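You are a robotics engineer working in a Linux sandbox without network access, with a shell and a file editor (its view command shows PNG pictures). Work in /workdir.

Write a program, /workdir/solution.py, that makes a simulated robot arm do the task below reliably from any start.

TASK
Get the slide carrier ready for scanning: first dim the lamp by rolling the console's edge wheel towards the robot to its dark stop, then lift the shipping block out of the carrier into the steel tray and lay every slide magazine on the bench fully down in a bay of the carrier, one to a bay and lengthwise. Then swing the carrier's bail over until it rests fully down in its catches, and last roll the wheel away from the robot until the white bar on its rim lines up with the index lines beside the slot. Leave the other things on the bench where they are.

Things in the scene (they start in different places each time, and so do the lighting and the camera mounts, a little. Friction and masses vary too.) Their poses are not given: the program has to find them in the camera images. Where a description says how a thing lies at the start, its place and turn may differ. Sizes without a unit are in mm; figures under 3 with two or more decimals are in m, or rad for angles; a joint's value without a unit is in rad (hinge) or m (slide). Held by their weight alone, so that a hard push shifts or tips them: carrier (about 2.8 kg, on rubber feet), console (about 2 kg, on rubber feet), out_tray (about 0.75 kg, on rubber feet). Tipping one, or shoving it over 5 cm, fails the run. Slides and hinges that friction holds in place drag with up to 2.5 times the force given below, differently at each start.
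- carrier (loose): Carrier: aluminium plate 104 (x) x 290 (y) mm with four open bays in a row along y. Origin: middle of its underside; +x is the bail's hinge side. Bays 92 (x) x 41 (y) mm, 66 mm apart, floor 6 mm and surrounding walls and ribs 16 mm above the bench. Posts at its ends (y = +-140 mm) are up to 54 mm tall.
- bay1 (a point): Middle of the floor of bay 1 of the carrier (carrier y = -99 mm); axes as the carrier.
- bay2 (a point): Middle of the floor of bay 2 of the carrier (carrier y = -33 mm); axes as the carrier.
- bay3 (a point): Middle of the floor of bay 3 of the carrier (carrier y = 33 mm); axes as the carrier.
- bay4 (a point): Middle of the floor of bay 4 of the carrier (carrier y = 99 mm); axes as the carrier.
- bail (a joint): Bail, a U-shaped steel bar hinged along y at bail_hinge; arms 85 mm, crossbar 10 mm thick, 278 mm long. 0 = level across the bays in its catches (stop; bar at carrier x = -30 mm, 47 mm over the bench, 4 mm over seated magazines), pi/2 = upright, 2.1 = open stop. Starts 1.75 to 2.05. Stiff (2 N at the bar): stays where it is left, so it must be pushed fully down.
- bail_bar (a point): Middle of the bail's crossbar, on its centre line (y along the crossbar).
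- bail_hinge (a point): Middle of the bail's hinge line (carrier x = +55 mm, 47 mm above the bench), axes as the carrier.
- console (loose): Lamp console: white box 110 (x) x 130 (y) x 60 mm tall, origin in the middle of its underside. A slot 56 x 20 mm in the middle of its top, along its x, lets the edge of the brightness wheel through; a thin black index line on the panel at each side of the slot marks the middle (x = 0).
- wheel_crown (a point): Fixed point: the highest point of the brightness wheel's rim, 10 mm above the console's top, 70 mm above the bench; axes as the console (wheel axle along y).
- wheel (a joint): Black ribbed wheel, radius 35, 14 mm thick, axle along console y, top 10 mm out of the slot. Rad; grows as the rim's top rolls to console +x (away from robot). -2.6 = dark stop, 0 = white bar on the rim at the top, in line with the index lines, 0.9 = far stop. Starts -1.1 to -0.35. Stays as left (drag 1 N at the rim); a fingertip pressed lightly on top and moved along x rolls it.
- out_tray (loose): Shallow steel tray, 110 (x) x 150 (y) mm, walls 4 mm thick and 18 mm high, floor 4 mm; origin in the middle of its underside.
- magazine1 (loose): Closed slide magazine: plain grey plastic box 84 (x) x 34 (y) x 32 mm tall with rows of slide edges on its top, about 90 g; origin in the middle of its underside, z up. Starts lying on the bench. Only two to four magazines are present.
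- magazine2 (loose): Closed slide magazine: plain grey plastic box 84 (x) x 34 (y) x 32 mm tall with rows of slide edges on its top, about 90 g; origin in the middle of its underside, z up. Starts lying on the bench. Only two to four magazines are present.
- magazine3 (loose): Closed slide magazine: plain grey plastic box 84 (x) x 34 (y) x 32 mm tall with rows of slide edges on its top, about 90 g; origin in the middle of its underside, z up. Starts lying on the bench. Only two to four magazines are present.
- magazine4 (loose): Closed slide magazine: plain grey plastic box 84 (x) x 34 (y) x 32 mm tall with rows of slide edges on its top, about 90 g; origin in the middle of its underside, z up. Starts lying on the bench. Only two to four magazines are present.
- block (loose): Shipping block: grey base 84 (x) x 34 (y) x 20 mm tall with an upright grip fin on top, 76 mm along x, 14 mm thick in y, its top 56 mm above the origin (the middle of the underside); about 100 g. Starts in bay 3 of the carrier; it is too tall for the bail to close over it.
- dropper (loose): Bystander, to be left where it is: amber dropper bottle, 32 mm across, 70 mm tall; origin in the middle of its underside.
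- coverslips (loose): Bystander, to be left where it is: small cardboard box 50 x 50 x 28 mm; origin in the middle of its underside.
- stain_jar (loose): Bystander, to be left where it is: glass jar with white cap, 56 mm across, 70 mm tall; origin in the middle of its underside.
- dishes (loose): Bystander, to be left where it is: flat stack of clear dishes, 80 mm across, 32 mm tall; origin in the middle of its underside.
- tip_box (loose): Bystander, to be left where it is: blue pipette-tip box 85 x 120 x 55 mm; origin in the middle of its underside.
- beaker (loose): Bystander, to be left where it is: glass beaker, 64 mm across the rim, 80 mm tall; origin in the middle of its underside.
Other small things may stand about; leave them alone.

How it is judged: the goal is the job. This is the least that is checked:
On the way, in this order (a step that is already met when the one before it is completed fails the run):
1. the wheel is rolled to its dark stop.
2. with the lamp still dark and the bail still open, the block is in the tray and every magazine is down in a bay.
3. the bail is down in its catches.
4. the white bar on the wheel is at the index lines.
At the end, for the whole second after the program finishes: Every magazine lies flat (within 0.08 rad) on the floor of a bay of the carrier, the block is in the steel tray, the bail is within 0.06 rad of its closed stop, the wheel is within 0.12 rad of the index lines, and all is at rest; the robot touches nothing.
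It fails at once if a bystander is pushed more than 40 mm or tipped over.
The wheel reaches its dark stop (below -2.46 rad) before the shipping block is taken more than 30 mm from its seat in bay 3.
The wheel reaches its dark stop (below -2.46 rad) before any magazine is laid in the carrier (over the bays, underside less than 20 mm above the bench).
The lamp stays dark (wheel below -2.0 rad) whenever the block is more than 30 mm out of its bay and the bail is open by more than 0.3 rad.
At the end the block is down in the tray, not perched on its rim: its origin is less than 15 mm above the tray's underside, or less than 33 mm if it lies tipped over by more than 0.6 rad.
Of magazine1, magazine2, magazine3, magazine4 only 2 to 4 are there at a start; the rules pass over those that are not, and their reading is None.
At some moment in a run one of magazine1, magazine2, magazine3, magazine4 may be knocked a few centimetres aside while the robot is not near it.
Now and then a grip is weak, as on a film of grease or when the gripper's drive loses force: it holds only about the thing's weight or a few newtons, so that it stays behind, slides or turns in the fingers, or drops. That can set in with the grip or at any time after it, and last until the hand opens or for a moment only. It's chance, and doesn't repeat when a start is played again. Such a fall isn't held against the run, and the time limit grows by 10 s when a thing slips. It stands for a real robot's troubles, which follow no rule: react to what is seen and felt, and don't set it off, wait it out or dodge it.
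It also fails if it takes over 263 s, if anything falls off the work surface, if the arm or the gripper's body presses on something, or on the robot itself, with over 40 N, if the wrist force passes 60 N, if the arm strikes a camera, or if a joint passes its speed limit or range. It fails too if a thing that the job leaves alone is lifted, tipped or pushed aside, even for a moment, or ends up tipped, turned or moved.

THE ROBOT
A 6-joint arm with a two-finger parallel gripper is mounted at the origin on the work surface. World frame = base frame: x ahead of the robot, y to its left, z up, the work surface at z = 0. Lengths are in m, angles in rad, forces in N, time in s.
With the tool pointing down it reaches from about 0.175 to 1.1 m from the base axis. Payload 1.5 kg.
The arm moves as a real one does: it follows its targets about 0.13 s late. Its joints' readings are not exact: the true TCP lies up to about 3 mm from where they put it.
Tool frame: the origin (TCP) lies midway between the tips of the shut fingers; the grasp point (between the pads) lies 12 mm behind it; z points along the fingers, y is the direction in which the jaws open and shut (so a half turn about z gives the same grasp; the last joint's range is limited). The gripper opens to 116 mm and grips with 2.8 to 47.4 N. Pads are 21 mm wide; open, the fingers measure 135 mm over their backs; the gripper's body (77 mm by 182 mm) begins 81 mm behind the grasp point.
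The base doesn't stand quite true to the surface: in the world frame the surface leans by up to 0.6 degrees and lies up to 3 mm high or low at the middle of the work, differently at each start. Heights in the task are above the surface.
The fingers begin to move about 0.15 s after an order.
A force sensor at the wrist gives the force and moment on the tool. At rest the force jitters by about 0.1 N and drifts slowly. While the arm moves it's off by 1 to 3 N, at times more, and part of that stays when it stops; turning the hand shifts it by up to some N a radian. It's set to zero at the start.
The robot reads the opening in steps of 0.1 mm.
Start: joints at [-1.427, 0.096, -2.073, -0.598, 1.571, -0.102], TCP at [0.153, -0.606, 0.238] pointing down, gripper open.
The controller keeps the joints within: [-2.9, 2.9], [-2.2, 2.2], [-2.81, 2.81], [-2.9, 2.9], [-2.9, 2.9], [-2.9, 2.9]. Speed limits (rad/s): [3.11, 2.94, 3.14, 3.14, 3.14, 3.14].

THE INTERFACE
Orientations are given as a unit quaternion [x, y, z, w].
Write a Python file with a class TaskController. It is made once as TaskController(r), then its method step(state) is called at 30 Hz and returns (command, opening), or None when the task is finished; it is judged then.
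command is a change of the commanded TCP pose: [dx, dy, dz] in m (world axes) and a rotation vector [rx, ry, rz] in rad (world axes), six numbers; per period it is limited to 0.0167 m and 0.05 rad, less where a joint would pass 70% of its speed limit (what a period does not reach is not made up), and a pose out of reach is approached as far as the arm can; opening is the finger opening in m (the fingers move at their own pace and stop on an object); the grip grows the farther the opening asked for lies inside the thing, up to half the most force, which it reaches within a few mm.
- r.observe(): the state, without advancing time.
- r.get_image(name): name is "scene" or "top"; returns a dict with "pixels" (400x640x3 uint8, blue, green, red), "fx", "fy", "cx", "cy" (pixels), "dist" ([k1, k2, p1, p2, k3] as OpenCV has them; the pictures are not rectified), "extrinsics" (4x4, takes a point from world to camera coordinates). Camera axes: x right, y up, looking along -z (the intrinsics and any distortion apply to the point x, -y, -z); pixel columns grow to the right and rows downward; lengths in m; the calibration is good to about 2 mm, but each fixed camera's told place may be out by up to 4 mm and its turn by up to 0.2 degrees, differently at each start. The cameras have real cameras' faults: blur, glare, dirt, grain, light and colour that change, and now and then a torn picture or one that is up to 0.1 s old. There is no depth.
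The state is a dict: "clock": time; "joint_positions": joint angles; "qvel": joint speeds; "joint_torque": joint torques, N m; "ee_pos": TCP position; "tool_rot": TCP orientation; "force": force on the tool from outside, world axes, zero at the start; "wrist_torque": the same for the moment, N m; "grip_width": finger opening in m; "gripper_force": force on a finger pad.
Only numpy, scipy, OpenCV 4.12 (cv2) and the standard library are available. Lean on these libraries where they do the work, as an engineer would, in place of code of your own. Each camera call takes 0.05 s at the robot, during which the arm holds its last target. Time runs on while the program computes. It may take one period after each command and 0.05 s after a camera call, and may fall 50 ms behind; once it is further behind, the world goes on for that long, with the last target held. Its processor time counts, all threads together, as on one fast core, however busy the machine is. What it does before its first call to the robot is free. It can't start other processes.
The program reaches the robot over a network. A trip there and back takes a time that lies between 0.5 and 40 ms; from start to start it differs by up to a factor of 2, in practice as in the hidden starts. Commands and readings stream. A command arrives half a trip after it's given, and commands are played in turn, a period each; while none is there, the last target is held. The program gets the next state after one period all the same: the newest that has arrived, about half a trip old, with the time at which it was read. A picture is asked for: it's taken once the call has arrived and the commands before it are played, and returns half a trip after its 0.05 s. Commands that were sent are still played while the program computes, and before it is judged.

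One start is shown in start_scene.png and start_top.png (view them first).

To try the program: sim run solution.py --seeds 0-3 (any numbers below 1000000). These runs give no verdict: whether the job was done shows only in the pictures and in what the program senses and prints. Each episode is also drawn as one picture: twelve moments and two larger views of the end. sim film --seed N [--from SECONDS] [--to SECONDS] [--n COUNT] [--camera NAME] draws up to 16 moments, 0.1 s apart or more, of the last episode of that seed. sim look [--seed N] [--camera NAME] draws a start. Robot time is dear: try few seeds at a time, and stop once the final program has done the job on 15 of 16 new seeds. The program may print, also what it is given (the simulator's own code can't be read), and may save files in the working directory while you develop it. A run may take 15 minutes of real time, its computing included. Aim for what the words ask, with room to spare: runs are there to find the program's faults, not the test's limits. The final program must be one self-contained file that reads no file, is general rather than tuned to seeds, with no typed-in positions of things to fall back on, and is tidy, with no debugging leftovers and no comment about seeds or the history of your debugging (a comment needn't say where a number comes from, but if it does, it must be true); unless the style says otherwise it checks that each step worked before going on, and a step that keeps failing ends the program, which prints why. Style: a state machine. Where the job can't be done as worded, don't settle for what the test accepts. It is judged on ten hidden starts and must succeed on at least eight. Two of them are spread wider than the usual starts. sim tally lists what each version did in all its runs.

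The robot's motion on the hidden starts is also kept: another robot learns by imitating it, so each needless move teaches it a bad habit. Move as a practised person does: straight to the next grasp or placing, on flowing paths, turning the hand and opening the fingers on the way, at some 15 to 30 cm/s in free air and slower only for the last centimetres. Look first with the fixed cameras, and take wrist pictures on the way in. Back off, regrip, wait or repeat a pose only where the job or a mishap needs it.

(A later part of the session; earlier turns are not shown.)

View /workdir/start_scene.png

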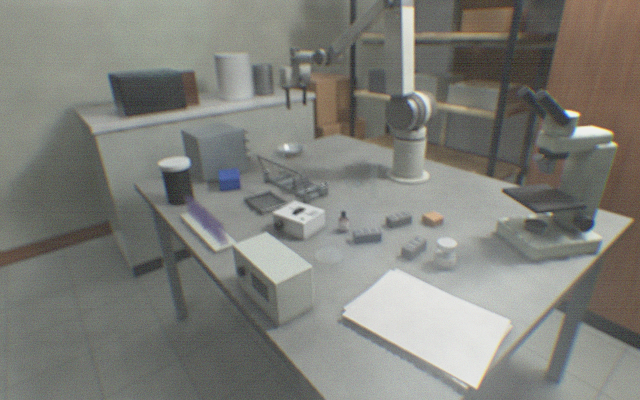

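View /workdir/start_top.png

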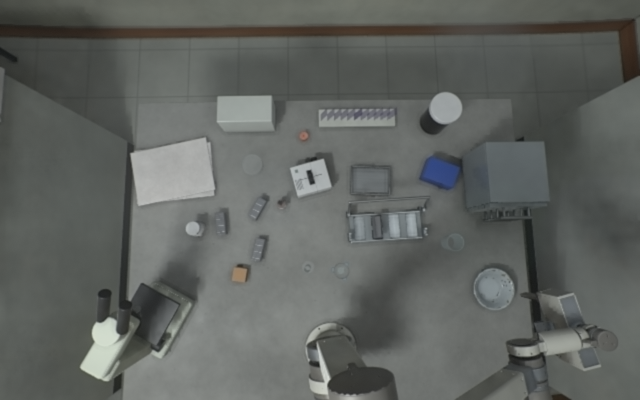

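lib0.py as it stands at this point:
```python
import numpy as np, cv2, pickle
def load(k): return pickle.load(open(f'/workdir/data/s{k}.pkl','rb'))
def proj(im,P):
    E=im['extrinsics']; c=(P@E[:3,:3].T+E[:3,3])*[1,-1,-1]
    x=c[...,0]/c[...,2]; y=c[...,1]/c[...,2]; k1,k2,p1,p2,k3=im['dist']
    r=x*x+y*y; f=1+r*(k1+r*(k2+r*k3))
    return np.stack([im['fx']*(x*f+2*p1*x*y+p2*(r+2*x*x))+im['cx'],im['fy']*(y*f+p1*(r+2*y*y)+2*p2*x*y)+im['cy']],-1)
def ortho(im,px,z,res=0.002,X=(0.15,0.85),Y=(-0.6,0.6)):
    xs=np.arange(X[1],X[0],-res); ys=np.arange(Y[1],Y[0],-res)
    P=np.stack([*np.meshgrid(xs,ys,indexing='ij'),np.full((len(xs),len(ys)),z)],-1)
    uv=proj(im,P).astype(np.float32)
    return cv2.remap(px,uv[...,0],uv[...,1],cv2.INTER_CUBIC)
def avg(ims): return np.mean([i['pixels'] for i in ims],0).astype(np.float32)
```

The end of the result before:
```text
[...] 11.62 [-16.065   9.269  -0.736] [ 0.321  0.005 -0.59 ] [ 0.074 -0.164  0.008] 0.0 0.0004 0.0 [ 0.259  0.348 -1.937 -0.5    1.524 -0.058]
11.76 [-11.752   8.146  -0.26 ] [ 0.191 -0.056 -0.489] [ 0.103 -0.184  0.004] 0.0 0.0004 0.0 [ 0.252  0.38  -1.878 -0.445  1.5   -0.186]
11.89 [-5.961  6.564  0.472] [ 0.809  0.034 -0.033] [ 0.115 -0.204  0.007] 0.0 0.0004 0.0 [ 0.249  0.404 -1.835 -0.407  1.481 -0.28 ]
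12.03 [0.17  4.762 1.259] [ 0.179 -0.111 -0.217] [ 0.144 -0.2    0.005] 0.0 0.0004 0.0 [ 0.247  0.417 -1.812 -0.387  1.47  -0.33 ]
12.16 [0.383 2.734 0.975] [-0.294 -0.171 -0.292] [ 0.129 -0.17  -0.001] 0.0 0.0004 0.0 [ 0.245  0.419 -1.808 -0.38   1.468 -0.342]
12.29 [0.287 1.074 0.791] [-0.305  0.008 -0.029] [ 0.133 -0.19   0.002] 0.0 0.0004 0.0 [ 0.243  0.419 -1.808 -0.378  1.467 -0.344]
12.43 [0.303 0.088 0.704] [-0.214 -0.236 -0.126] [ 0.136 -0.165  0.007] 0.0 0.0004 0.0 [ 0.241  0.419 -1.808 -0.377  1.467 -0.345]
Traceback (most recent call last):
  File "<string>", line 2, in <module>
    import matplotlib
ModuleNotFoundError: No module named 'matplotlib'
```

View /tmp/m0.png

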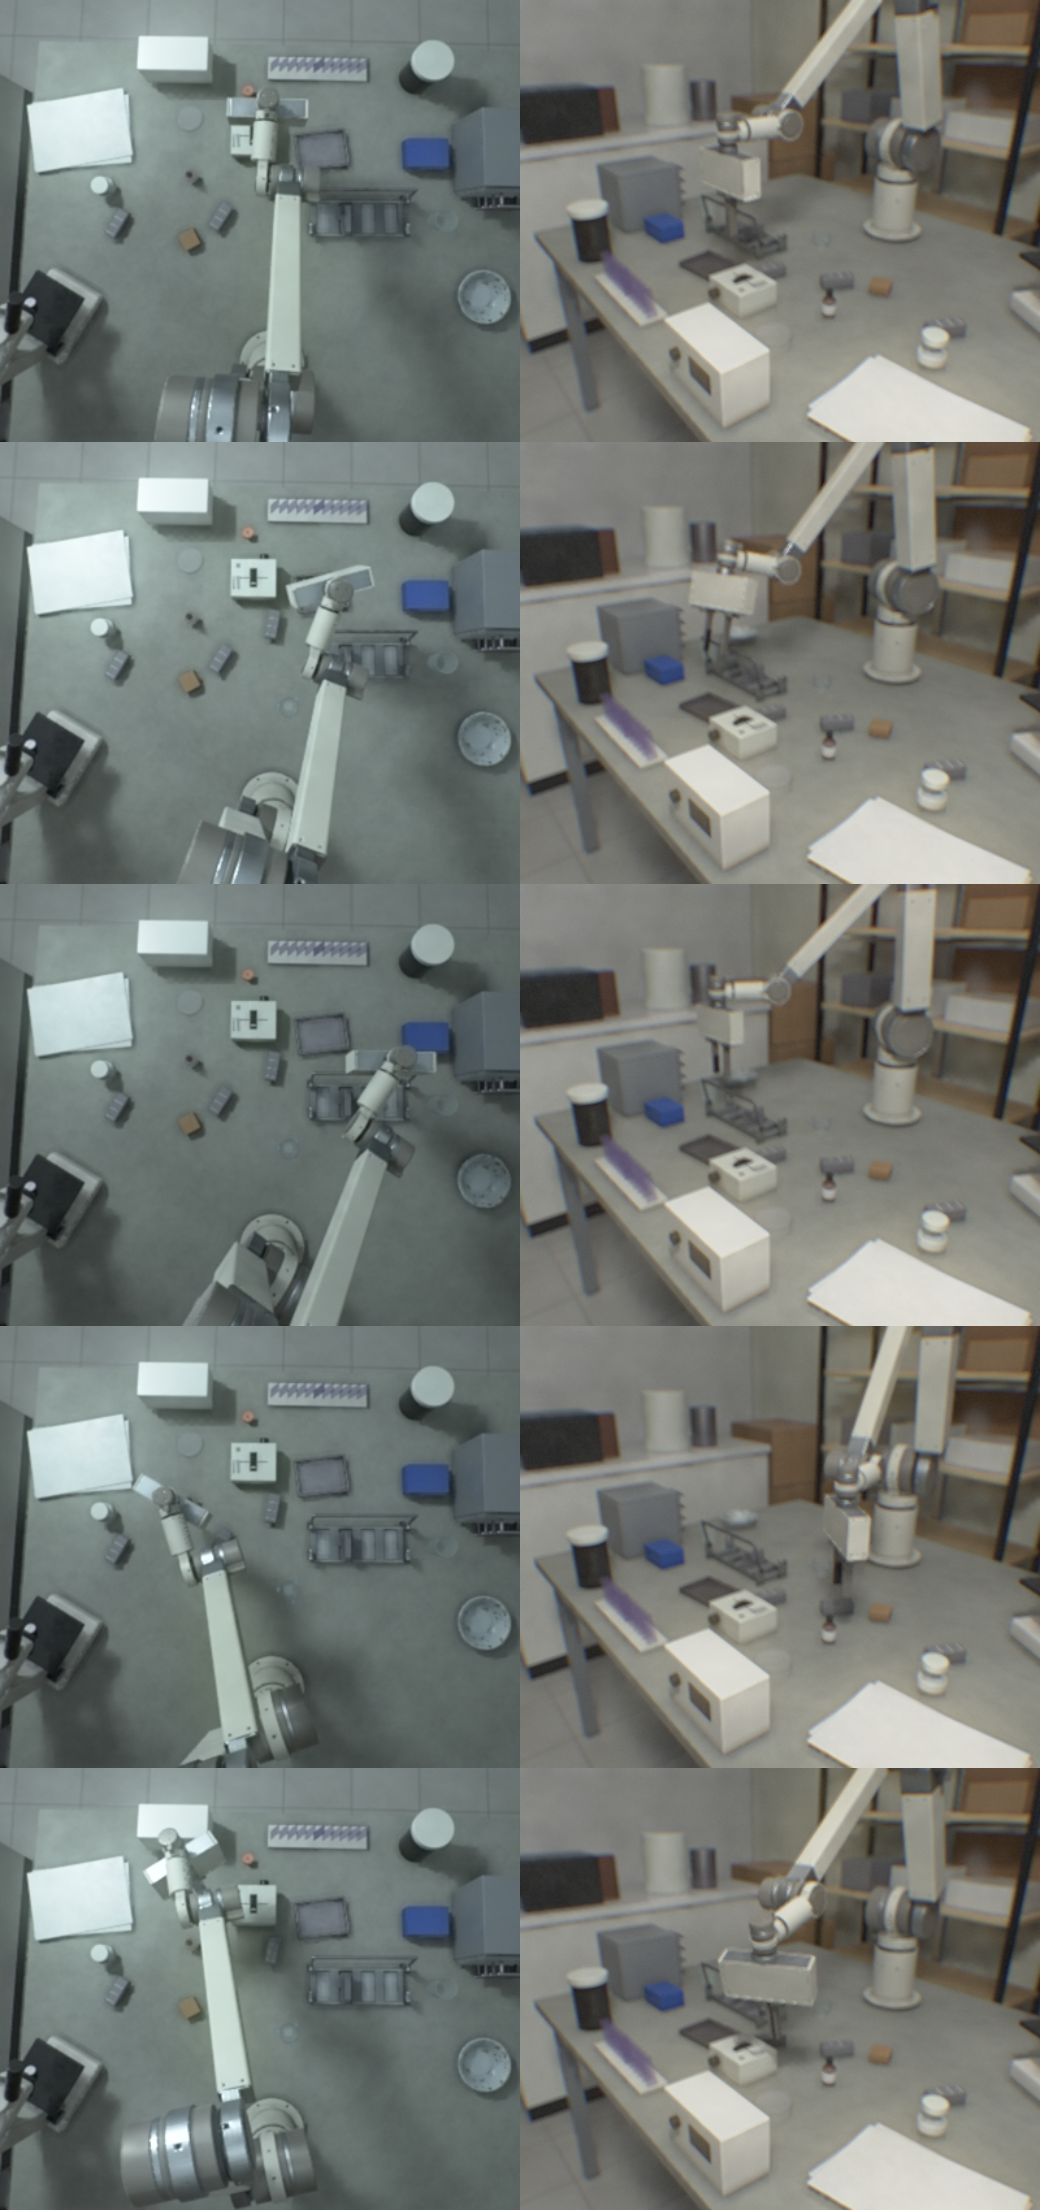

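View /workdir/pics/film_25_3.png

```bash
cd /workdir; sim film --seed 3 --from 4 --to 7 --n 2 --camera scene;  sim film --seed 3 --from 4 --to 7 --n 1 --camera foo; python3 -c "
from lib0 import *
log,ims=pickle.load(open('logs/p2.pkl','rb'))
T=[]
for st,t,s in ims:
  for im in (t,s):
    u=proj(im,st['ee_pos']+[0,0,0.08]).astype(int); c=cv2.resize(cv2.getRectSubPix(im['pixels'],(100,100),(float(u[0]),float(u[1]))),None,fx=4,fy=4,interpolation=cv2.INTER_CUBIC)
    v=(proj(im,st['ee_pos'])-u+49.5+.5)*4-.5; cv2.circle(c,tuple(v.astype(int)),2,(0,0,255),-1)
    T.append(c)
cv2.imwrite('/tmp/m0.png',np.vstack([np.hstack(T[0::2]),np.hstack(T[1::2])]))
"
```

View /tmp/m0.png

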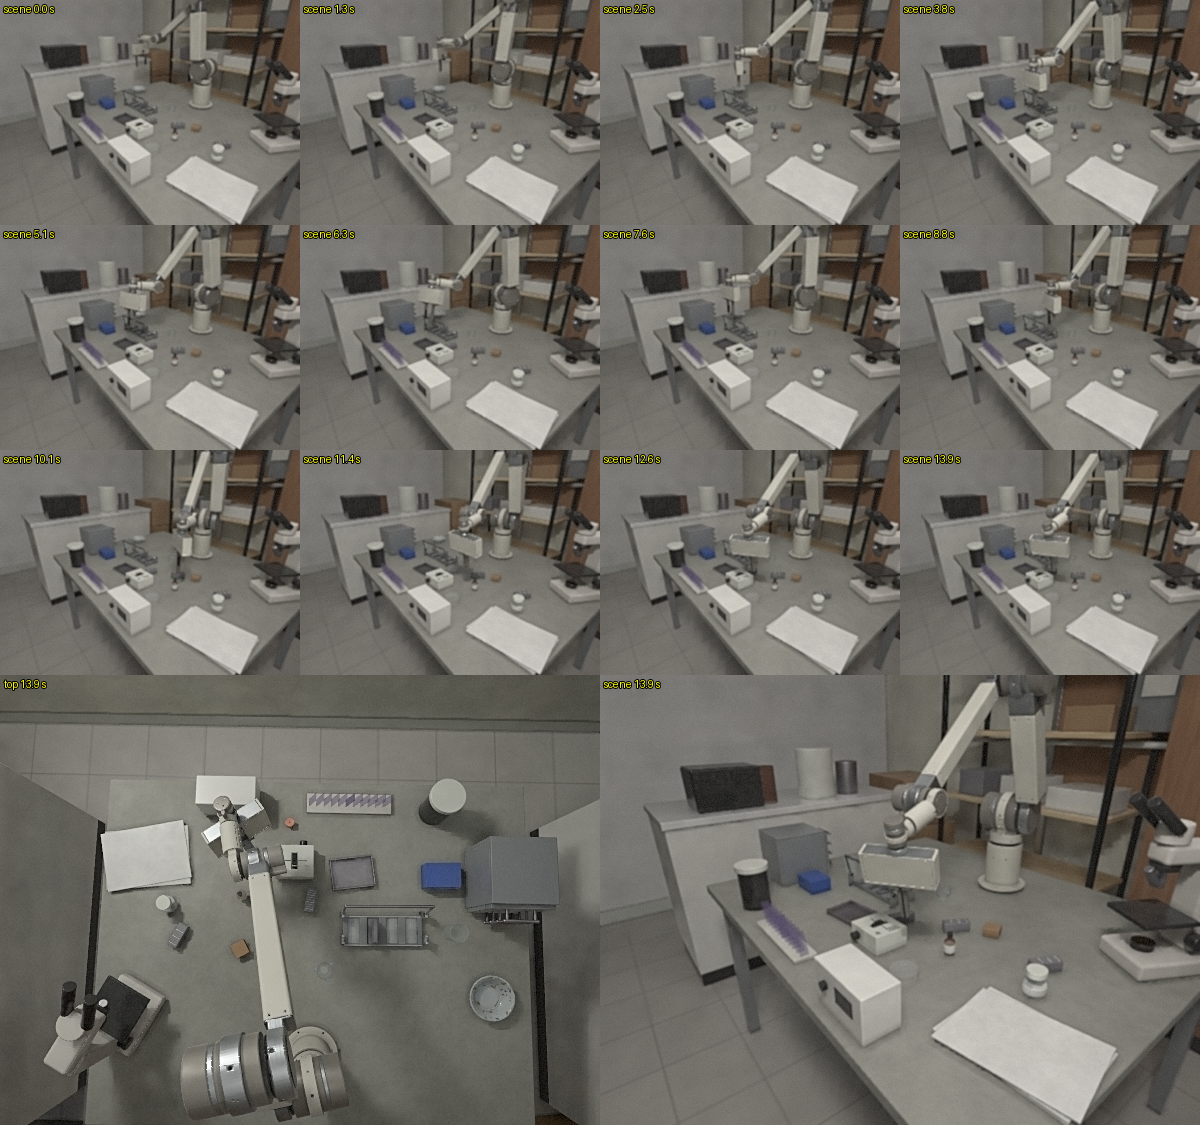

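```text
picture: /workdir/pics/part_0_3.png
refused: cameras: scene, top
```

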